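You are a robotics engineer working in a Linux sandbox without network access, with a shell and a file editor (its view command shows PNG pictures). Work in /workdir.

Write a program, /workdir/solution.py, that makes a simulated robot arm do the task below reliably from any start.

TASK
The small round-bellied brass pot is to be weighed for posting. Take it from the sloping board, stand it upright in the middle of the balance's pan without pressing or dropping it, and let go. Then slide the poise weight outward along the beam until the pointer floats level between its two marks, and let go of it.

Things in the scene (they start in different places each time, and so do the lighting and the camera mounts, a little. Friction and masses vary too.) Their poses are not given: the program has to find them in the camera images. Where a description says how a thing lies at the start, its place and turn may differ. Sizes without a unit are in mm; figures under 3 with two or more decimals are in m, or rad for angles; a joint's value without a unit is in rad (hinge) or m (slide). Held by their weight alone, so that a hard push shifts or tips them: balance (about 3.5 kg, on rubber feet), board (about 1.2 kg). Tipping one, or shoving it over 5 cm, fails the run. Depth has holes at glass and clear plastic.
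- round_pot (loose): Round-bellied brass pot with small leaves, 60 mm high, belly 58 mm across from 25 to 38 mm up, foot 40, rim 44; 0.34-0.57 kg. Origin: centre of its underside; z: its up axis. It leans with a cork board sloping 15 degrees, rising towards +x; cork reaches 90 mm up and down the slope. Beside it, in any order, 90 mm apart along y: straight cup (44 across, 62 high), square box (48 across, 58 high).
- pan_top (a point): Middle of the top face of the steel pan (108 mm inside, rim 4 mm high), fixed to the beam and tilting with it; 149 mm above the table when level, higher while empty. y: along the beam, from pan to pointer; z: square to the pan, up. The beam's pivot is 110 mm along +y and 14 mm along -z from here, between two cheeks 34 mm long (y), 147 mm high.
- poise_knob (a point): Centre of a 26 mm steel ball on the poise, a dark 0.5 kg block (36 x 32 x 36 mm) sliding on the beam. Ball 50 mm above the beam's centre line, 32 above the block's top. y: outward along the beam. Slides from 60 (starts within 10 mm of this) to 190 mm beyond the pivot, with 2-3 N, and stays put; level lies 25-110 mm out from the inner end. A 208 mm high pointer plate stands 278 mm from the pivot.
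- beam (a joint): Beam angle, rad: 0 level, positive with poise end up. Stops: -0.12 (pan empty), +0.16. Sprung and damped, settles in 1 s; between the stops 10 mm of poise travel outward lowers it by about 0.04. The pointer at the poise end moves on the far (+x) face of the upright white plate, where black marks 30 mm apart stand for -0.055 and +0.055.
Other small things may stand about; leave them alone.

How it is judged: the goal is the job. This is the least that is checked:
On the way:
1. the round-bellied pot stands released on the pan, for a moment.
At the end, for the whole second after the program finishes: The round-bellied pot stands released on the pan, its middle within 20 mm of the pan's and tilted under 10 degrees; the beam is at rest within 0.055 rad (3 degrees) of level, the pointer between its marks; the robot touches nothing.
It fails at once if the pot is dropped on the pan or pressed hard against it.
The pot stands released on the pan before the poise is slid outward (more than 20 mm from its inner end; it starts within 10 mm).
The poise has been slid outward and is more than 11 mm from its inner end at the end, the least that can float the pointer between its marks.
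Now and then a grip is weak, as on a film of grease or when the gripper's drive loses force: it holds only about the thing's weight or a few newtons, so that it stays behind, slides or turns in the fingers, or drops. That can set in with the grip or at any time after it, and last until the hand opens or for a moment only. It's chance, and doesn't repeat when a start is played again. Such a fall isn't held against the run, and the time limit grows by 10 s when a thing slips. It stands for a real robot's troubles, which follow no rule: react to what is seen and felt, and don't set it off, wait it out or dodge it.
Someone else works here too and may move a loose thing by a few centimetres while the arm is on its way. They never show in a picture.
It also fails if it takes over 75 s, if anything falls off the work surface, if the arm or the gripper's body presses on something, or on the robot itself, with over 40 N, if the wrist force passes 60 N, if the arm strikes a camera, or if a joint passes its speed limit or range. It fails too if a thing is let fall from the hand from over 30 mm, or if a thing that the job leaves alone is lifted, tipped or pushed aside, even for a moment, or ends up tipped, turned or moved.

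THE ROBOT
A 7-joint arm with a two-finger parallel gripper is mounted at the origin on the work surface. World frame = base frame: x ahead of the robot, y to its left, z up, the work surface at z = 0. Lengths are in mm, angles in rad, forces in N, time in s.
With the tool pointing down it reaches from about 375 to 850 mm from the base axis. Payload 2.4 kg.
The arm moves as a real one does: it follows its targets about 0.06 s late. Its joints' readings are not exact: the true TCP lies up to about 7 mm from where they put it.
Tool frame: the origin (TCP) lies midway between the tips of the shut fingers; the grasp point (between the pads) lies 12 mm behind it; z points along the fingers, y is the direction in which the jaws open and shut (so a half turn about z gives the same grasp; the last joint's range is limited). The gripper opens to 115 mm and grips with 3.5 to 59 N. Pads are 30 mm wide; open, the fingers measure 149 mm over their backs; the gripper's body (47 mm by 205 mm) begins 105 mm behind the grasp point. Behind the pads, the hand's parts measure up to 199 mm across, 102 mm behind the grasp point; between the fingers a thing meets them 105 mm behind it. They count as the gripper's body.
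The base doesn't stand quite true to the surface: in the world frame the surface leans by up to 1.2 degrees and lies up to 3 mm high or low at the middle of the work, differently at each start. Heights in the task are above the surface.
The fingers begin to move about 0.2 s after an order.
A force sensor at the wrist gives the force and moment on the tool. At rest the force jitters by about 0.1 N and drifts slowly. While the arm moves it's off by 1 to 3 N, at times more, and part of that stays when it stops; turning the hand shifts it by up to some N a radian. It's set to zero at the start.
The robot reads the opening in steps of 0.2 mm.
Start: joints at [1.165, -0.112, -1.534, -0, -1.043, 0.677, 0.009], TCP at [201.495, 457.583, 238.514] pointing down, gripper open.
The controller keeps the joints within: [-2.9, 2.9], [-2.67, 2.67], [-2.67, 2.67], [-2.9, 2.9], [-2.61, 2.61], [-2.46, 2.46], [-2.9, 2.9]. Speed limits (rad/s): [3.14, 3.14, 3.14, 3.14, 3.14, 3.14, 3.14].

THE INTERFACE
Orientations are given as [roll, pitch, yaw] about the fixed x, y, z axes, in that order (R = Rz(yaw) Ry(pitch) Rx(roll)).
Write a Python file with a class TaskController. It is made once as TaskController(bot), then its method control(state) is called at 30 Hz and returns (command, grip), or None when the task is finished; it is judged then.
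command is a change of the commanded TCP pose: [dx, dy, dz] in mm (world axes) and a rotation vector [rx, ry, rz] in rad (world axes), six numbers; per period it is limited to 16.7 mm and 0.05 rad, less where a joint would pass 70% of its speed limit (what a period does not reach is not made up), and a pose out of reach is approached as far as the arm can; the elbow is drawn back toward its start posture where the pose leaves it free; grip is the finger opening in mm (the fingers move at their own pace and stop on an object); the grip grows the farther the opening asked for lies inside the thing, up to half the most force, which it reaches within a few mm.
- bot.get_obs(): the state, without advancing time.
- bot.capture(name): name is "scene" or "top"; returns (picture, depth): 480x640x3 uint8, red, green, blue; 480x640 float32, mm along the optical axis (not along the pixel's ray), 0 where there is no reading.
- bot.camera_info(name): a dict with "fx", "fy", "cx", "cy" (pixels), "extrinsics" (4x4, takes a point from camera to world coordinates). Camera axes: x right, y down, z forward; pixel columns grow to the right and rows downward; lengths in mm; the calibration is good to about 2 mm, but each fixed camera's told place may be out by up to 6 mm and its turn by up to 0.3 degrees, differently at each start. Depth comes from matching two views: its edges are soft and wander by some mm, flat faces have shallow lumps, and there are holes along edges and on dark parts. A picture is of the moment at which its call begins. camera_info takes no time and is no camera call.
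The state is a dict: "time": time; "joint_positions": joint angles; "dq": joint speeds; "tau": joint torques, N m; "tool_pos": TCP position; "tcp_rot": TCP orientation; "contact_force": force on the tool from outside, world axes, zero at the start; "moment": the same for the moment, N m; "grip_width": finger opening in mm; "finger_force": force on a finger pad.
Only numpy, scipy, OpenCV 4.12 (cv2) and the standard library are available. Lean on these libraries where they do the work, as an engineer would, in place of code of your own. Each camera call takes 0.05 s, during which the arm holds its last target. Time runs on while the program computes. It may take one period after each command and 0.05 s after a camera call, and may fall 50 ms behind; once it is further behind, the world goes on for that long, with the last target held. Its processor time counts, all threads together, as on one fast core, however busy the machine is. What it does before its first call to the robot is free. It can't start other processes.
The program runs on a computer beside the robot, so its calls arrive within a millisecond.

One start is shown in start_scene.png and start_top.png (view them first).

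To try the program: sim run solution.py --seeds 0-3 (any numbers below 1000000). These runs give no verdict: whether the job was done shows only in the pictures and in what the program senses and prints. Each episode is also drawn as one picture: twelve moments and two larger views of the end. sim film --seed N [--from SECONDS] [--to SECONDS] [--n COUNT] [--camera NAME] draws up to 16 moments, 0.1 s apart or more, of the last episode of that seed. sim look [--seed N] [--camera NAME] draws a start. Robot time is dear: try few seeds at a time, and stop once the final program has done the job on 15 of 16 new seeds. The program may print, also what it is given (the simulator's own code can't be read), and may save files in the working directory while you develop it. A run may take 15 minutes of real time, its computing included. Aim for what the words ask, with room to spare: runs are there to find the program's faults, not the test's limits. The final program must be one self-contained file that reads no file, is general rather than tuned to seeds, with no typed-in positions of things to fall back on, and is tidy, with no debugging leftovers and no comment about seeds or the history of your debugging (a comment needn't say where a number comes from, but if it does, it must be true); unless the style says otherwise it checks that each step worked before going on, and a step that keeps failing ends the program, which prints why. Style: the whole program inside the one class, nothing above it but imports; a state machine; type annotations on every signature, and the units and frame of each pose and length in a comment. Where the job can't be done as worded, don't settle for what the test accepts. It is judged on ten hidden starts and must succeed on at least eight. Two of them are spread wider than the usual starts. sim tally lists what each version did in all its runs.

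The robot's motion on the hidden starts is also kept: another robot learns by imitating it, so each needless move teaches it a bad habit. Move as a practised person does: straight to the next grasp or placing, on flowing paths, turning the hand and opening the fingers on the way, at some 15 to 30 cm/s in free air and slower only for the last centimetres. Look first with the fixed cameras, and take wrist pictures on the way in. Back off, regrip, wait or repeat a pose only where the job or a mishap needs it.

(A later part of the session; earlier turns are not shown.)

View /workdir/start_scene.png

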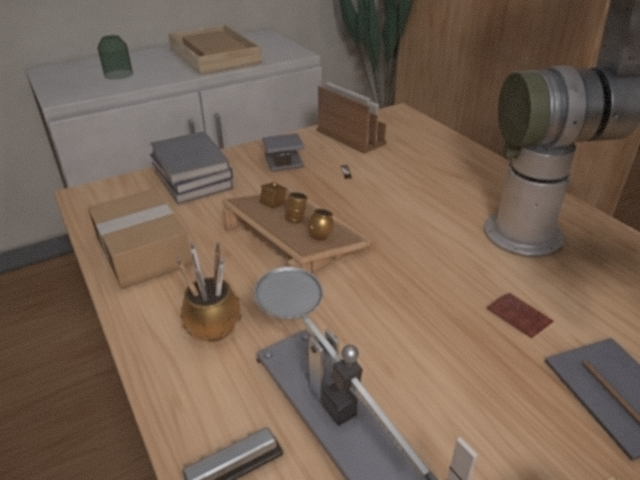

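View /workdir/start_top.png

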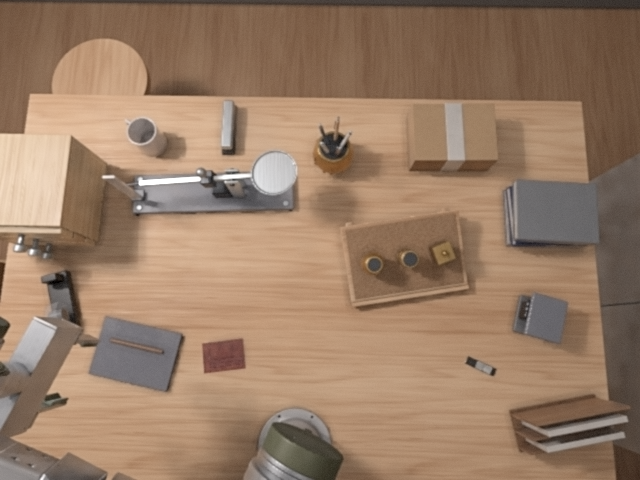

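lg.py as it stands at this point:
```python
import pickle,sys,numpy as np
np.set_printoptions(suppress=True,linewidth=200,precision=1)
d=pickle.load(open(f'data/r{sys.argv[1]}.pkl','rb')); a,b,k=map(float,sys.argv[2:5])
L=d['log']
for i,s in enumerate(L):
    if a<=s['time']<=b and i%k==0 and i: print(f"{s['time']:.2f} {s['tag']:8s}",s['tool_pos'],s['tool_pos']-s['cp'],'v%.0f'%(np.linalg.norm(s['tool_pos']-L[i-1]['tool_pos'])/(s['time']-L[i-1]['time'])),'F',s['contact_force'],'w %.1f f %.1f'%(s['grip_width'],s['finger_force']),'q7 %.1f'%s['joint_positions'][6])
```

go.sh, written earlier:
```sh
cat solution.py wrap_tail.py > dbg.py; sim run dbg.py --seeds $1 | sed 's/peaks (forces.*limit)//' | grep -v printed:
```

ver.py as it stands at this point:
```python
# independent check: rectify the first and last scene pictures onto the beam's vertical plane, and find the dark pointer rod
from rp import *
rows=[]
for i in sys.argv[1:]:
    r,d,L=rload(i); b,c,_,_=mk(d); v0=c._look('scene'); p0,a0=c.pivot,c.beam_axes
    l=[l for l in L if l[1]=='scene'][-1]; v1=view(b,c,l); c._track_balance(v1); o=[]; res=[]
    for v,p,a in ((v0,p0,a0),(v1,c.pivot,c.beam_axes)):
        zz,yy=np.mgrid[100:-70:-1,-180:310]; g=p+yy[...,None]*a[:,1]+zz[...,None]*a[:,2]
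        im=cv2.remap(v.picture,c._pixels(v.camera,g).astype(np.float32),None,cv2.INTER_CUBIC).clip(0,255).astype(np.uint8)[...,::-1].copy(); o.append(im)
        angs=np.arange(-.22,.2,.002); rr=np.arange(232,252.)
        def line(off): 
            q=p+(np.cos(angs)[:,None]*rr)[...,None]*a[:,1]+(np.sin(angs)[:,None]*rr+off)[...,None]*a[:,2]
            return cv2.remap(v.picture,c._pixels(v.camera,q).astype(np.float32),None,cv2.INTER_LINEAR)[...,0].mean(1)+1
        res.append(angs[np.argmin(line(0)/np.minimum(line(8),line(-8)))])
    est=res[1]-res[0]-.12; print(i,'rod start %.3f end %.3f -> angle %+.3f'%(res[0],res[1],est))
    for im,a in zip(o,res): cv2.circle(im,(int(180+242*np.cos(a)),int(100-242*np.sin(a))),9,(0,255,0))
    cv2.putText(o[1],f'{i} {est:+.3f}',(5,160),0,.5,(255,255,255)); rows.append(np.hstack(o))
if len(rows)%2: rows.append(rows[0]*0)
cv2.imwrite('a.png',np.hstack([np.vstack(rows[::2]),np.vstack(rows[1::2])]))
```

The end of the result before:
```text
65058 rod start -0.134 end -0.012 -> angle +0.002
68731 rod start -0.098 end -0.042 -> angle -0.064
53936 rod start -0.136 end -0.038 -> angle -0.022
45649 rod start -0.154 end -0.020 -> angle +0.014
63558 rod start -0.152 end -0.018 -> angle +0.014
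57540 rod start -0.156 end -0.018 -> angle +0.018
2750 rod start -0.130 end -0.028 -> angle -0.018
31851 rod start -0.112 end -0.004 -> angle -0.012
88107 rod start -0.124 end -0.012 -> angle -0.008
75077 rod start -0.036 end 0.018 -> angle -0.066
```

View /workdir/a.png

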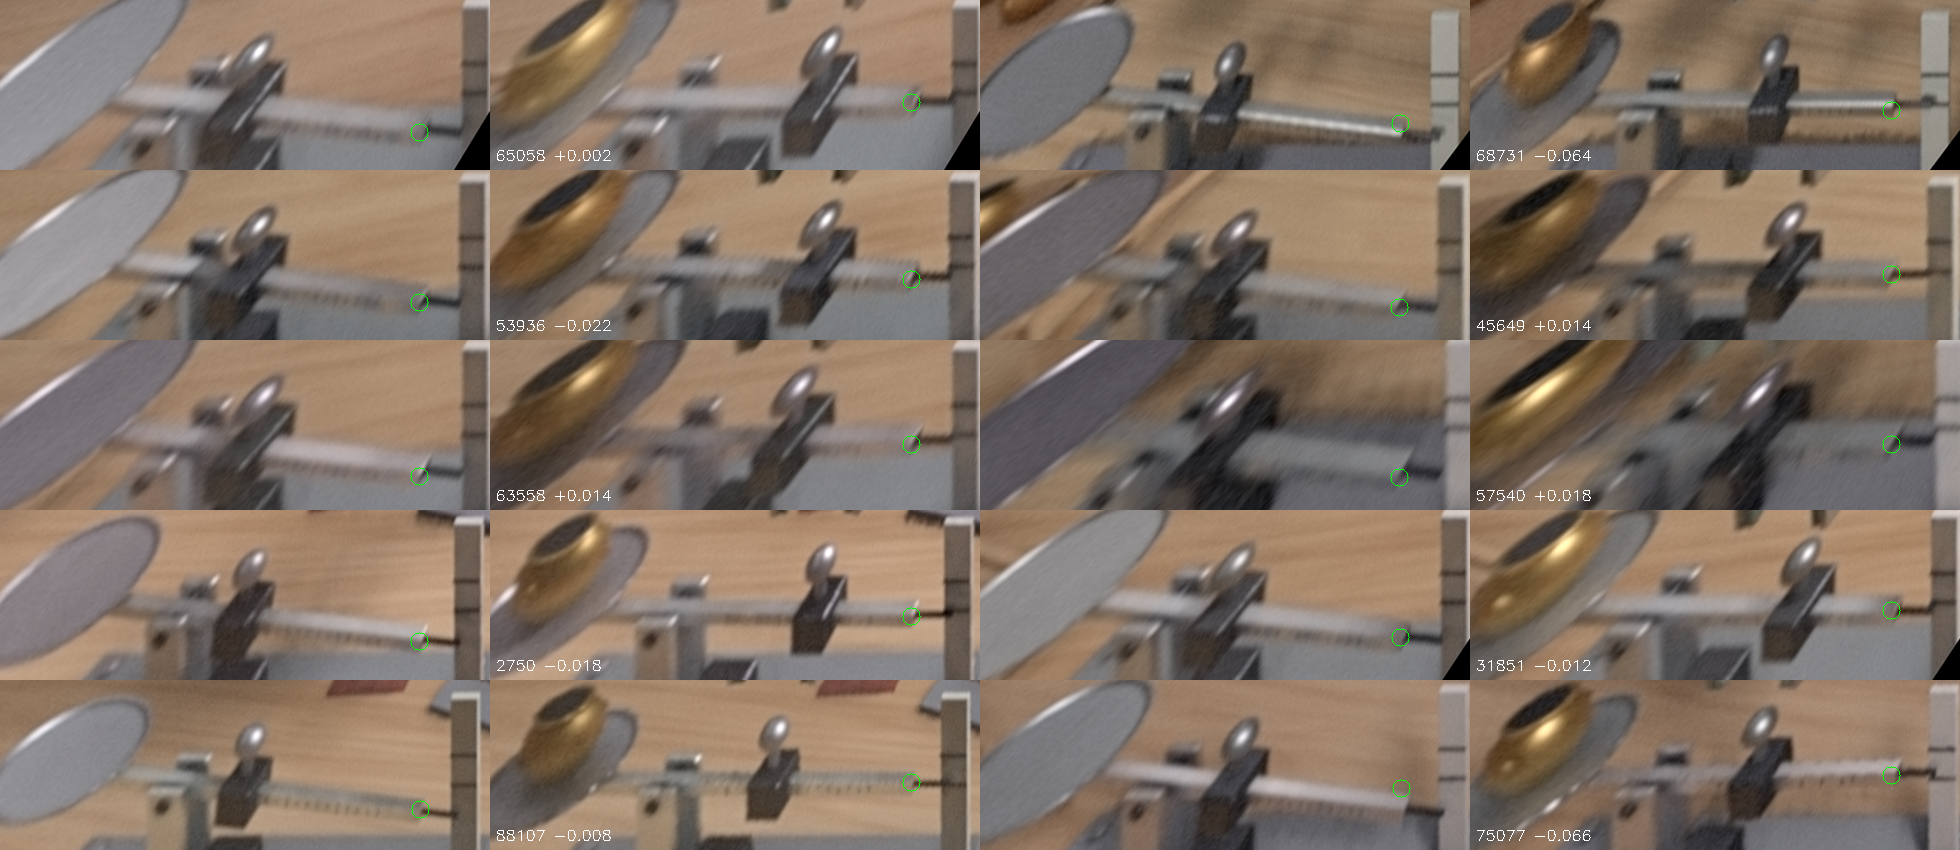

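```bash
cd /workdir; sed -i 's/np.arange(232,252.)/np.arange(256,267.)/; s/242\*/261*/g' ver.py; python3 ver.py 65058 68731 53936 45649 63558 57540 2750 31851 88107 75077
sed -i 's/ (rel {getattr(s,.released.,0):.2f})//' wrap_tail.py
bash go.sh 10-21 | grep -v drawn > o1.txt; grep -v 'track.*True \[[ -]*0\.\|slide from\|pan read True\|pan to_poise True' o1.txt
```

```text
65058 rod start -0.118 end -0.006 -> angle -0.008
68731 rod start -0.152 end -0.014 -> angle +0.018
53936 rod start -0.122 end -0.026 -> angle -0.024
45649 rod start -0.142 end -0.016 -> angle +0.006
63558 rod start -0.120 end -0.002 -> angle -0.002
57540 rod start -0.120 end -0.004 -> angle -0.004
2750 rod start -0.120 end -0.016 -> angle -0.016
31851 rod start -0.106 end -0.002 -> angle -0.016
88107 rod start -0.128 end -0.012 -> angle -0.004
75077 rod start -0.120 end 0.028 -> angle +0.028
seed 10: ran (19.85 s, 0.05 s of it while the program computed)
  : {'wrist_N': 7.27, 'joint_speed': 0.32}
      pan withdraw True s=118 ang [-0.006, 0.005] [-0.1  4.4 -0. ] [-2.3  0.8 -0. ] hand [ 4.8  8.3 -2. ]
    Done: the beam lies at -0.001 rad
      id 1806  survey@0.0 reach@0.0 grip@4.8 carry@5.3 set_down@7.8 to_poise@10.2 slide@12.6 read@14.2 slide@15.5 read@16.4 withdraw@17.7
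seed 11: ran (17.43 s)
  : {'wrist_N': 7.63, 'joint_speed': 0.32}
      pan withdraw True s=154 ang [-0.017, -0.012] [-0.7  5.9 -0.1] [-2.6 -1.3  0. ] hand [ 5.   5.3 -0.7]
    Done: the beam lies at -0.015 rad
      id 43881  survey@0.0 reach@0.0 grip@4.5 carry@5.1 set_down@7.3 to_poise@9.7 slide@12.0 read@14.0 withdraw@15.3
seed 12: ran (18.35 s, 0.05 s of it while the program computed)
  : {'wrist_N': 6.83, 'joint_speed': 0.34}
      track 5.3 True [ 3.1 -0.5  0.7] hand [ 6.8  4.9 -1.6]
      pan withdraw True s=116 ang [-0.02, -0.02] [-1.2  0.5 -0. ] [-2.4 -0.6  0. ] hand [ 3.2  4.6 -5.4]
    Done: the beam lies at -0.020 rad
      id 49674  survey@0.0 reach@0.0 grip@5.2 carry@5.8 set_down@8.8 to_poise@11.1 slide@13.4 read@14.9 withdraw@16.2
seed 13: ran (18.55 s, 0.05 s of it while the program computed)
  : {'wrist_N': 7.31, 'joint_speed': 0.33}; upsets: ['balance was moved 32 mm at 6.9 s']
    8.8 s: the balance has been moved
      pan withdraw True s=106 ang [0.012, 0.007] [0.4 3.6 0. ] [-0.1 -1.6 -0. ] hand [ 0.4  8.2 -0.6]
    Done: the beam lies at +0.010 rad
      id 96638  survey@0.0 reach@0.0 grip@4.5 carry@5.0 set_down@7.6 carry@8.8 set_down@9.8 to_poise@11.5 slide@13.8 read@15.2 withdraw@16.4
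seed 14: ran (17.8 s)
  : {'wrist_N': 8.13, 'joint_speed': 0.35}
      pan withdraw True s=149 ang [0.01, 0.003] [-2.   1.6  0. ] [-4.7 -1.5 -0. ] hand [ 3.9  8.1 -4.8]
    Done: the beam lies at +0.006 rad
      id 66269  survey@0.0 reach@0.0 grip@4.9 carry@5.5 set_down@7.9 to_poise@10.2 slide@12.5 read@14.4 withdraw@15.7
seed 15: ran (17.77 s)
  : {'wrist_N': 6.98, 'joint_speed': 0.35}
      track 5.1 True [ 1.  -1.   0.1] hand [ 3.   4.5 -6.9]
      pan withdraw True s=105 ang [0.006, 0.019] [-0.5  1.   0. ] [-1.5 -1.7 -0. ] hand [ 0.7  4.2 -7.4]
    Done: the beam lies at +0.012 rad
      id 49852  survey@0.0 reach@0.0 grip@5.0 carry@5.6 set_down@8.3 to_poise@10.7 slide@13.1 read@14.4 withdraw@15.6
seed 16: ran (17.3 s)
  : {'wrist_N': 8.39, 'joint_speed': 0.31}; upsets: ['balance was moved 20 mm at 1.5 s']
      pan withdraw True s=158 ang [-0.014, -0.009] [-3.8  4.9 -0.1] [-3.2  3.1 -0. ] hand [ 4.1  7.9 -9.1]
    Done: the beam lies at -0.012 rad
      id 62019  survey@0.0 reach@0.0 grip@4.4 carry@4.9 set_down@7.3 to_poise@9.5 slide@11.8 read@13.9 withdraw@15.2
seed 17: ran (20.37 s)
  : {'wrist_N': 7.44, 'joint_speed': 0.55}
      pan withdraw True s=137 ang [-0.009, -0.019] [-0.   4.6 -0.1] [-3.5 -0.7  0. ] hand [ 8.   5.8 -2.3]
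    Done: the beam lies at -0.014 rad
      id 79393  survey@0.0 reach@0.0 grip@5.1 carry@5.6 set_down@8.5 to_poise@10.6 slide@12.9 read@14.9 slide@16.1 read@17.0 withdraw@18.2
seed 18: ran (19.03 s)
  : {'wrist_N': 6.81, 'joint_speed': 0.34}; upsets: ['balance was moved 35 mm at 7.5 s']
    8.9 s: the balance has been moved
      pan withdraw True s=106 ang [0.01, 0.011] [-0.6  3.6  0. ] [-1.9  1.2  0. ] hand [ 5.1  9.9 -5.7]
    Done: the beam lies at +0.011 rad
      id 46048  survey@0.0 reach@0.0 grip@4.6 carry@5.2 set_down@7.2 carry@8.9 set_down@9.9 to_poise@11.9 slide@14.2 read@15.6 withdraw@16.9
seed 19: ran (18.13 s)
  : {'wrist_N': 8.02, 'joint_speed': 0.31}
      pan withdraw True s=150 ang [-0.025, -0.026] [-3.6  5.4 -0.1] [-6.5  1.5 -0. ] hand [5.2 8.1 0.8]
    Done: the beam lies at -0.025 rad
      id 65917  survey@0.0 reach@0.0 grip@4.8 carry@5.4 set_down@8.3 to_poise@10.3 slide@12.7 read@14.7 withdraw@16.0
seed 20: ran (23.08 s, 0.05 s of it while the program computed)
  : {'wrist_N': 7.11, 'joint_speed': 0.33}; upsets: ['balance was moved 26 mm at 7.8 s']
    10.6 s: the balance has been moved
      pan withdraw True s=122 ang [-0.002, -0.017] [ 1.4  5.9 -0.1] [ 0.4  0.7 -0. ] hand [3.8 6.1 2.5]
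    Done: the beam lies at -0.010 rad
      id 63937  survey@0.0 reach@0.0 grip@5.2 carry@5.7 set_down@8.6 carry@10.6 set_down@11.6 to_poise@13.7 slide@16.1 read@17.6 slide@18.8 read@19.7 withdraw@20.9
seed 21: ran (17.47 s)
  : {'wrist_N': 7.0, 'joint_speed': 0.34}
      pan withdraw True s=137 ang [0.009, 0.002] [-0.3  0.9  0. ] [-1.2 -0.5 -0. ] hand [4.  4.2 1.2]
    Done: the beam lies at +0.006 rad
      id 2022  survey@0.0 reach@0.0 grip@4.9 carry@5.4 set_down@7.7 to_poise@9.9 slide@12.3 read@14.1 withdraw@15.3
12 run
```

```bash
cd /workdir; cat > scan.py <<'E'
import pickle,sys,numpy as np
for i in sys.argv[1:]:
    L=pickle.load(open(f'data/r{i}.pkl','rb'))['log']
    c=[s for s in L if s['tag']=='carry']; sd=[s for s in L if s['tag']=='set_down']; g=[s for s in L if s['tag']=='grip']
    q=np.array([s['joint_positions'] for s in L]); sl=[s for s in L if s['tag']=='slide']
    print(i,'w %.1f-%.1f f>=%.1f'%(min(s['grip_width'] for s in c),max(s['grip_width'] for s in c),min(s['finger_force'] for s in c)),'gripF %.1f'%max(np.linalg.norm(s['contact_force']-g[5]['contact_force']) for s in g),'press over weight %.1f'%(max(s['contact_force'][2] for s in sd)-sd[-1]['contact_force'][2]),'slideF %.1f'%max(np.linalg.norm(s['contact_force']-sl[7]['contact_force']) for s in sl),'|q|max',abs(q).max(0).round(1))
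E
python3 scan.py $(grep -o 'id [0-9]*' o1.txt | cut -c4-) 53936 45649 63558 57540 2750 31851 88107 75077; python3 lg.py 79393 2.5 17 4
```

```text
1806 w 57.4-57.4 f>=29.5 gripF 1.7 press over weight 4.8 slideF 4.8 |q|max [1.2 0.5 1.8 0.2 1.1 0.8 1.7]
43881 w 57.5-57.5 f>=29.5 gripF 2.3 press over weight 7.9 slideF 5.1 |q|max [1.2 0.4 1.8 0.1 1.1 0.8 1.8]
49674 w 57.2-57.2 f>=29.5 gripF 1.5 press over weight 4.5 slideF 4.3 |q|max [1.2 0.4 1.8 0.2 1.1 0.8 1.8]
96638 w 57.0-57.0 f>=24.2 gripF 1.1 press over weight 4.9 slideF 4.3 |q|max [1.2 0.7 2.2 0.2 1.2 0.9 1.7]
66269 w 57.2-57.4 f>=29.5 gripF 1.4 press over weight 3.9 slideF 5.4 |q|max [1.2 0.4 1.8 0.2 1.1 0.9 1.4]
49852 w 57.0-57.0 f>=29.5 gripF 1.3 press over weight 7.4 slideF 4.5 |q|max [1.2 0.5 1.8 0.3 1.2 0.9 1.7]
62019 w 57.2-57.5 f>=21.7 gripF 2.8 press over weight 1.7 slideF 5.1 |q|max [1.2 0.7 2.2 0.1 1.2 0.8 1.8]
79393 w 57.4-57.4 f>=29.5 gripF 1.9 press over weight 3.7 slideF 5.2 |q|max [1.2 0.6 2.  0.2 1.2 0.8 2.1]
46048 w 57.4-57.4 f>=29.5 gripF 1.6 press over weight 4.4 slideF 4.9 |q|max [1.2 0.5 1.9 0.2 1.1 0.7 1.6]
65917 w 57.2-57.2 f>=29.5 gripF 1.0 press over weight 3.0 slideF 4.3 |q|max [1.2 0.7 2.1 0.2 1.2 0.7 1.9]
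63937 w 57.4-57.4 f>=29.5 gripF 1.0 press over weight 4.2 slideF 5.2 |q|max [1.2 0.6 1.9 0.1 1.2 0.8 1.5]
2022 w 57.2-57.2 f>=29.5 gripF 1.0 press over weight 4.0 slideF 4.2 |q|max [1.2 0.5 1.8 0.1 1.1 0.9 1.6]
53936 w 57.4-57.4 f>=29.5 gripF 0.9 press over weight 3.5 slideF 5.1 |q|max [1.2 0.4 1.8 0.2 1.2 0.8 1.7]
45649 w 57.2-57.2 f>=29.5 gripF 1.5 press over weight 7.3 slideF 4.6 |q|max [1.2 0.4 1.8 0.3 1.2 0.8 1.4]
63558 w 57.0-57.0 f>=29.5 gripF 0.9 press over weight 4.4 slideF 4.5 |q|max [1.2 0.5 1.8 0.1 1.2 0.8 1.7]
57540 w 57.2-57.2 f>=29.5 gripF 1.2 press over weight 4.4 slideF 5.0 |q|max [1.2 0.5 1.8 0.2 1.2 0.9 1.5]
2750 w 57.4-57.4 f>=29.5 gripF 2.9 press over weight 2.2 slideF 4.8 |q|max [1.2 0.4 1.8 0.2 1.2 0.8 1.8]
31851 w 57.4-57.4 f>=29.5 gripF 1.9 press over weight 2.5 slideF 4.9 |q|max [1.2 0.5 1.8 0.2 1.1 0.8 1.7]
88107 w 57.0-57.2 f>=29.4 gripF 1.7 press over weight 4.9 slideF 5.3 |q|max [1.2 0.4 1.8 0.2 1.1 0.7 1.6]
75077 w 57.0-57.2 f>=29.5 gripF 1.4 press over weight 4.0 slideF 4.7 |q|max [1.2 0.4 1.8 0.1 1.1 0.8 1.5]
2.60 reach    [410.8 -59.2 238.5] [-2.1 23.3  3.5] v269 F [ 0.2 -0.2  0.1] w 92.1 f 0.0 q7 -1.2
2.73 reach    [410.1 -95.  236.5] [-0.9 23.4  3.6] v269 F [-0.2  0.8  0.9] w 92.1 f 0.0 q7 -1.3
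2.87 reach    [ 407.3 -130.6  234.8] [ 0.3 23.5  4.2] v267 F [ 0.3 -0.3 -0.1] w 92.1 f 0.0 q7 -1.4
3.00 reach    [ 403.2 -166.2  234.7] [ 2.2 23.3  6.5] v270 F [1.3 0.3 0.3] w 92.1 f 0.0 q7 -1.5
3.13 reach    [ 396.1 -201.2  231.7] [ 3.1 23.3  6.2] v269 F [-0.1  1.2 -0. ] w 92.1 f 0.0 q7 -1.6
3.27 reach    [ 386.  -234.8  226. ] [ 1.9 24.5  3.2] v264 F [ 0.   0.4 -1.7] w 92.1 f 0.0 q7 -1.7
3.40 reach    [ 376.6 -268.8  222.4] [ 1.1 25.2  3.5] v270 F [-0.7 -0.5  0.1] w 92.1 f 0.0 q7 -1.8
3.58 reach    [ 370.1 -299.4  217. ] [ 3.5 27.6  9.2] v96 F [2.6 9.9 0.5] w 92.1 f 0.0 q7 -1.9
3.72 reach    [ 361.3 -334.4  204.2] [-1.8 15.2 16. ] v231 F [ 0.1  1.9 -0.6] w 92.1 f 0.0 q7 -2.0
3.85 reach    [ 361.6 -356.   186. ] [-4.   5.1 20.7] v199 F [ 0.7 -1.5  1.5] w 92.1 f 0.0 q7 -2.0
3.98 reach    [ 365.6 -363.2  160.6] [-4.3  2.7 16.5] v200 F [ 0.2 -0.8 -1.2] w 92.1 f 0.0 q7 -2.1
4.17 reach    [ 367.8 -365.3  134.7] [-6.   1.8  8.9] v68 F [-2.5  2.5 -1.2] w 92.1 f 0.0 q7 -2.1
4.30 reach    [ 374.9 -370.1  122.7] [-1.6 -2.8 12.6] v162 F [ 0.2  0.  -0.2] w 92.1 f 0.0 q7 -2.1
4.43 reach    [ 376.2 -367.   104.7] [-3.3  1.1  7.9] v110 F [ 0.5 -0.1 -0. ] w 92.1 f 0.0 q7 -2.1
4.57 reach    [ 380.2 -368.8   92.7] [-2.   0.4  7.3] v92 F [ 0.2 -0.7 -0.2] w 92.1 f 0.0 q7 -2.1
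4.70 reach    [ 382.9 -369.5   81.8] [-1.6  0.6  6.1] v79 F [ 0.3  0.1 -0.8] w 92.1 f 0.0 q7 -2.1
4.83 reach    [ 385.3 -370.4   72.7] [-1.3  0.5  5.2] v66 F [ 0.5 -0.2 -0.1] w 92.1 f 0.0 q7 -2.1
4.97 reach    [ 387.3 -371.1   64.9] [-0.9  0.4  3.9] v57 F [ 0.3  0.7 -0.2] w 92.1 f 0.0 q7 -2.1
5.10 grip     [ 387.8 -370.9   59.3] [-0.5  0.7 -1. ] v28 F [ 0.1  0.4 -0.4] w 92.1 f 0.0 q7 -2.1
5.28 grip     [ 388.2 -371.4   59.6] [-0.1  0.2 -0.7] v15 F [-0.3  0.1 -0.1] w 91.5 f 0.0 q7 -2.1
5.42 grip     [ 388.5 -371.7   59.9] [ 0.1 -0.2 -0.3] v6 F [ 0.1 -0.1  0.4] w 78.6 f 0.0 q7 -2.1
5.55 grip     [ 388.3 -371.4   59.6] [-0.1  0.1 -0.7] v7 F [-0.2 -0.1 -0. ] w 62.3 f 0.0 q7 -2.1
5.68 carry    [ 387.9 -371.3   59.7] [ 0.4 -0.  -3.8] v0 F [-1.8  0.5  1.5] w 57.4 f 29.5 q7 -2.1
5.82 carry    [ 386.3 -368.9   61.7] [  2.1   1.1 -15.7] v76 F [ 0.1 -0.2 -6.9] w 57.4 f 29.5 q7 -2.1
5.95 carry    [ 381.5 -363.2   78.3] [  0.3   5.7 -24.9] v183 F [-0.7  1.3 -5.9] w 57.4 f 29.5 q7 -2.1
6.08 carry    [ 382.6 -366.   112.9] [  1.4   2.8 -25.5] v293 F [-0.4  0.5 -4.1] w 57.4 f 29.5 q7 -2.1
6.22 carry    [ 383.1 -368.4  151.4] [ -0.1  -4.4 -22.5] v276 F [ 0.4 -0.4 -4.3] w 57.4 f 29.5 q7 -2.1
6.35 carry    [ 384.6 -362.4  185.9] [ -5.2 -14.8 -16.5] v270 F [ 0.3 -0.7 -3.9] w 57.4 f 29.5 q7 -2.0
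6.48 carry    [ 393.6 -343.6  211.9] [ -7.4 -24.   -6.3] v246 F [ 0.2 -1.5 -2.4] w 57.4 f 29.5 q7 -2.0
6.62 carry    [ 406.2 -311.7  223.9] [ -8.2 -25.2   1.9] v284 F [ 0.1  0.9 -3. ] w 57.4 f 29.5 q7 -2.0
6.75 carry    [ 419.7 -277.2  225. ] [ -8.1 -24.2   3. ] v279 F [ 0.3 -1.4 -5.6] w 57.4 f 29.5 q7 -1.9
6.88 carry    [ 433.9 -243.7  227.1] [ -7.4 -24.1   5.1] v268 F [-0.1  0.1 -4.6] w 57.4 f 29.5 q7 -1.9
7.02 carry    [ 447.2 -209.9  226.8] [ -7.4 -23.7   4.8] v272 F [-0.5  0.8 -5.6] w 57.4 f 29.5 q7 -1.8
7.15 carry    [ 461.  -176.4  226.6] [ -7.1 -23.6   4.6] v272 F [-1.2  0.9 -4.8] w 57.4 f 29.5 q7 -1.8
7.28 carry    [ 473.4 -142.5  226.1] [ -7.5 -21.5   4.1] v270 F [-0.3  1.3 -4.7] w 57.4 f 29.5 q7 -1.7
7.42 carry    [ 484.8 -111.3  225.5] [ -7.1 -17.6   3.5] v231 F [ 0.3  1.4 -4.8] w 57.4 f 29.5 q7 -1.7
7.55 carry    [495.5 -85.5 225.5] [ -5.7 -15.    3.5] v197 F [-0.5  1.4 -5.7] w 57.4 f 29.5 q7 -1.7
7.68 carry    [504.4 -63.6 225.4] [ -4.8 -12.8   3.4] v167 F [-0.4  0.5 -5.5] w 57.4 f 29.5 q7 -1.6
7.87 carry    [512.8 -43.6 224.1] [-3.8 -9.   2.3] v17 F [ 0.6 -0.6 -5.9] w 57.4 f 29.5 q7 -1.6
8.00 carry    [519.4 -30.9 223.1] [-4.2 -9.1  1.9] v154 F [ 0.3  1.1 -5. ] w 57.4 f 29.5 q7 -1.6
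8.13 carry    [525.9 -18.5 220.7] [-2.6 -7.7  4.1] v116 F [ 0.6  0.4 -4.3] w 57.4 f 29.5 q7 -1.6
8.27 carry    [528.7  -8.3 214.9] [-2.4 -3.9  6.9] v81 F [-0.9  0.5 -4.7] w 57.4 f 29.5 q7 -1.6
8.40 carry    [534.1  -3.4 208.1] [ 2.1 -1.3  9.4] v80 F [ 1.4  0.3 -4.9] w 57.4 f 29.5 q7 -1.5
8.53 set_down [531.6  -2.1 196.6] [-0.5 -0.3  4.4] v84 F [-1.   0.3 -5.4] w 57.4 f 29.5 q7 -1.5
8.67 set_down [531.9  -2.2 190.6] [-0.3  0.2  3.7] v29 F [-1.1 -0.  -4.5] w 57.4 f 29.5 q7 -1.5
8.80 set_down [532.7  -2.2 185.9] [0.5 0.8 4.3] v44 F [-0.5  0.4 -4.7] w 57.4 f 29.5 q7 -1.5
8.93 set_down [532.3  -1.6 180.2] [0.1 2.  3.9] v41 F [-1.  -0.3 -3.5] w 57.4 f 29.5 q7 -1.5
9.07 set_down [532.5  -1.7 175. ] [0.4 2.5 4. ] v43 F [ 0.4 -0.5 -3.1] w 57.4 f 29.5 q7 -1.6
9.20 set_down [532.5  -3.7 169.6] [0.3 1.1 3.9] v44 F [-0.6  1.  -3. ] w 57.4 f 29.5 q7 -1.6
9.33 set_down [532.4  -5.3 164.3] [0.3 0.  3.8] v41 F [-0.1  0.3 -2. ] w 57.4 f 29.5 q7 -1.6
9.47 set_down [532.4  -6.7 158.8] [ 0.2 -0.9  2.3] v41 F [-0.5 -0.1 -1.8] w 57.4 f 29.5 q7 -1.7
9.60 set_down [532.4  -6.8 155.3] [ 0.2 -0.7  1.7] v20 F [-0.8 -0.9 -1.3] w 57.4 f 29.5 q7 -1.7
9.73 set_down [532.4  -6.6 153. ] [ 0.2 -0.3  1.4] v14 F [-0.8 -0.8 -1.7] w 57.4 f 29.5 q7 -1.7
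9.87 set_down [532.4  -6.6 151.4] [ 0.2 -0.1  1.3] v11 F [-0.6 -1.3 -0.8] w 57.4 f 29.5 q7 -1.7
10.00 set_down [532.4  -6.5 149.9] [0.2 0.1 1.3] v11 F [-0.9 -1.5  0.3] w 57.4 f 29.5 q7 -1.7
10.13 set_down [532.5  -6.6 148.5] [ 0.3  0.  -0. ] v10 F [-1.1 -2.4  4.2] w 57.4 f 29.5 q7 -1.7
10.32 set_down [532.5  -6.6 148.5] [0.3 0.  0. ] v0 F [-1.3 -1.4  3.4] w 57.4 f 29.5 q7 -1.7
10.45 set_down [532.6  -6.5 148.5] [ 0.4  0.1 -0. ] v4 F [-0.9 -0.8  0.2] w 58.7 f 0.0 q7 -1.7
10.58 set_down [532.6  -6.1 148.3] [ 0.4  0.5 -0.2] v15 F [-0.  -0.4  0.5] w 72.7 f 0.0 q7 -1.7
10.72 to_poise [532.5  -6.  148.1] [ 0.3  0.7 -6.2] v5 F [-0.5  0.1 -0.1] w 79.5 f 0.0 q7 -1.7
10.85 to_poise [530.   -5.8 152.2] [ -2.1   1.2 -19.4] v81 F [-1.2 -0.1 -1.9] w 80.0 f 0.0 q7 -1.7
10.98 to_poise [531.1  -6.2 175.7] [ -0.8   0.3 -24.5] v227 F [ 0.1  0.5 -0.6] w 80.0 f 0.0 q7 -1.7
11.12 to_poise [533.4  -7.  208.1] [  1.2 -11.4 -15.2] v238 F [ 0.3 -1.8  0.5] w 80.0 f 0.0 q7 -1.5
11.25 to_poise [535.2   7.2 229.3] [  2.3 -15.7  -3.4] v171 F [-1.2 -0.3  1.4] w 80.0 f 0.0 q7 -1.3
11.38 to_poise [534.2  27.1 234.9] [  0.6 -14.1   0.6] v148 F [-0.7 -1.5 -0.1] w 80.0 f 0.0 q7 -1.1
11.52 to_poise [532.9  45.5 235.7] [ -1.3 -13.3   1.1] v134 F [-0.5  0.7  1.2] w 80.0 f 0.0 q7 -0.9
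11.65 to_poise [531.3  63.  235.7] [ -3.6 -13.5   0.9] v133 F [-1.2 -1.7  0.8] w 80.0 f 0.0 q7 -0.6
11.78 to_poise [534.7  80.8 238. ] [ -0.8 -14.2   2.9] v137 F [1.5 0.2 0.7] w 75.8 f 0.0 q7 -0.4
11.92 to_poise [534.9  99.7 237.8] [ -1.4 -16.2   2.4] v148 F [ 2.1  0.4 -0.2] w 60.6 f 0.0 q7 -0.2
12.05 to_poise [536.  121.7 238. ] [ -1.1 -15.4   2.3] v175 F [ 1.4 -0.6  1.5] w 56.3 f 0.0 q7 0.1
12.23 to_poise [536.  139.6 237.5] [ -1.8 -14.    2.1] v21 F [ 0.4 -4.3 -0.2] w 56.0 f 0.0 q7 0.2
12.37 to_poise [538.5 157.1 236.7] [ 0.3 -4.7 11.5] v98 F [1.8 0.2 0.9] w 56.0 f 0.0 q7 0.3
12.50 to_poise [539.4 161.8 226.4] [ 1.1 -0.2 14.2] v99 F [ 1.1 -0.1  1.2] w 56.0 f 0.0 q7 0.3
12.63 to_poise [538.2 160.8 210.5] [-0.1 -1.4  9.4] v116 F [ 0.7 -1.1 -0.3] w 56.0 f 0.0 q7 0.3
12.77 to_poise [538.3 161.6 198.6] [-0.  -0.8  7. ] v79 F [ 1.7 -0.7  0.4] w 56.0 f 0.0 q7 0.3
12.90 to_poise [538.2 162.1 189.2] [-0.2 -0.3  2.5] v65 F [ 1.7 -0.2  0.4] w 56.0 f 0.0 q7 0.3
13.03 slide    [537.5 162.2 185.9] [-0.8 -0.2 -0.8] v10 F [ 1.5 -0.3  0.4] w 56.0 f 0.0 q7 0.3
13.17 slide    [538.2 162.4 186.2] [-0.2 -0.  -0.5] v16 F [ 1.2 -0.5  0.6] w 54.6 f 0.0 q7 0.3
13.30 slide    [538.5 162.5 186.6] [ 0.  -3.1 -0.6] v7 F [ 1.6 -0.8  0.8] w 40.6 f 0.0 q7 0.3
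13.43 slide    [537.5 167.7 185.4] [-1.3 -8.2 -3.7] v77 F [ 0.4 -1.1 -0.3] w 29.9 f 0.0 q7 0.3
13.57 slide    [538.  177.9 187.4] [-1.2 -8.5 -3.7] v95 F [ 0.8 -3.5 -2.2] w 29.1 f 1.3 q7 0.4
13.70 slide    [538.7 189.  190.4] [-1.  -8.1 -1.4] v83 F [ 0.8 -3.9 -1.9] w 29.0 f 1.4 q7 0.4
13.83 slide    [539.2 200.  191.3] [-0.8 -7.7  0.4] v81 F [-0.4 -3.4 -1.6] w 29.0 f 1.4 q7 0.4
13.97 slide    [539.7 210.6 190. ] [-0.7 -6.5  1. ] v79 F [ 0.2 -2.9 -1.1] w 29.0 f 1.3 q7 0.4
14.10 slide    [540.1 219.6 187.9] [-0.6 -5.3  1.2] v65 F [ 0.  -2.9 -0.5] w 29.0 f 1.2 q7 0.4
14.23 slide    [540.5 227.1 185.7] [-0.5 -4.5  1.2] v55 F [-0.9 -2.5 -0.9] w 29.0 f 1.2 q7 0.4
14.37 slide    [540.8 233.4 183.7] [-0.4 -3.8  1.2] v46 F [-0.5 -2.2 -0.4] w 29.0 f 1.1 q7 0.4
14.50 slide    [541.  238.6 181.7] [-0.4 -3.2  1.2] v40 F [ 0.1 -2.7 -0.8] w 29.0 f 1.1 q7 0.5
14.63 slide    [541.2 243.1 180. ] [-0.3 -2.8  1. ] v34 F [ 0.2 -2.5 -0.8] w 29.0 f 1.0 q7 0.5
14.77 slide    [541.3 246.9 178.4] [-0.3 -2.1  0.8] v29 F [-0.4 -2.5 -0.9] w 29.0 f 1.0 q7 0.5
14.90 read     [541.4 249.6 177.3] [-0.3 -0.1 -0.1] v13 F [-0.1 -1.7 -0.8] w 29.0 f 0.9 q7 0.5
15.03 read     [541.4 249.7 177.4] [-0.2 -0.   0. ] v3 F [-0.2 -2.2 -0.4] w 29.0 f 0.9 q7 0.5
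15.17 read     [542.8 250.8 177.9] [1.1 1.1 0.5] v9 F [ 1.6 -0.   0.4] w 36.7 f 0.0 q7 0.5
15.30 read     [542.6 250.6 177.7] [0.9 0.9 0.4] v11 F [ 0.6 -0.7  0. ] w 52.2 f 0.0 q7 0.5
15.43 read     [542.9 250.6 178. ] [1.2 0.9 0.6] v1 F [ 1.3 -0.6  0.3] w 55.8 f 0.0 q7 0.5
15.57 read     [542.8 250.6 177.9] [1.2 0.9 0.5] v5 F [ 1.  -0.4  0. ] w 56.0 f 0.0 q7 0.5
15.70 read     [542.8 250.7 177.8] [1.1 1.  0.4] v2 F [ 1.3 -0.5  0. ] w 56.0 f 0.0 q7 0.5
15.83 read     [542.5 250.6 177.9] [0.8 0.9 0.5] v4 F [ 1.4 -0.3  0.2] w 56.0 f 0.0 q7 0.5
15.97 read     [542.2 250.4 177.7] [0.5 0.7 0.3] v2 F [ 1.2 -0.5  0.3] w 56.0 f 0.0 q7 0.5
16.10 read     [542.1 250.3 177.7] [0.4 0.6 0.3] v3 F [ 1.  -0.8  0.2] w 56.0 f 0.0 q7 0.5
16.33 slide    [541.9 250.2 177.6] [0.2 0.5 0.3] v1 F [ 1.2 -0.4  0.4] w 56.0 f 0.0 q7 0.5
16.47 slide    [541.9 250.2 177.7] [0.3 0.5 0.3] v1 F [ 1.3 -0.4  0.4] w 54.6 f 0.0 q7 0.5
16.60 slide    [541.9 250.2 177.7] [0.3 2.4 2.1] v1 F [ 1.2 -0.5  0.5] w 40.6 f 0.0 q7 0.5
16.73 slide    [541.9 249.2 175.2] [0.5 5.4 0. ] v53 F [1.5 0.1 0.7] w 29.9 f 0.0 q7 0.5
16.87 slide    [540.4 244.5 173.2] [-0.9  4.2 -3.6] v36 F [ 1.2  1.9 -0.6] w 29.1 f 1.0 q7 0.5
17.00 read     [540.6 240.9 176.9] [-0.7  1.5 -0.3] v29 F [-0.9  1.3  1.1] w 29.0 f 1.0 q7 0.5
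```

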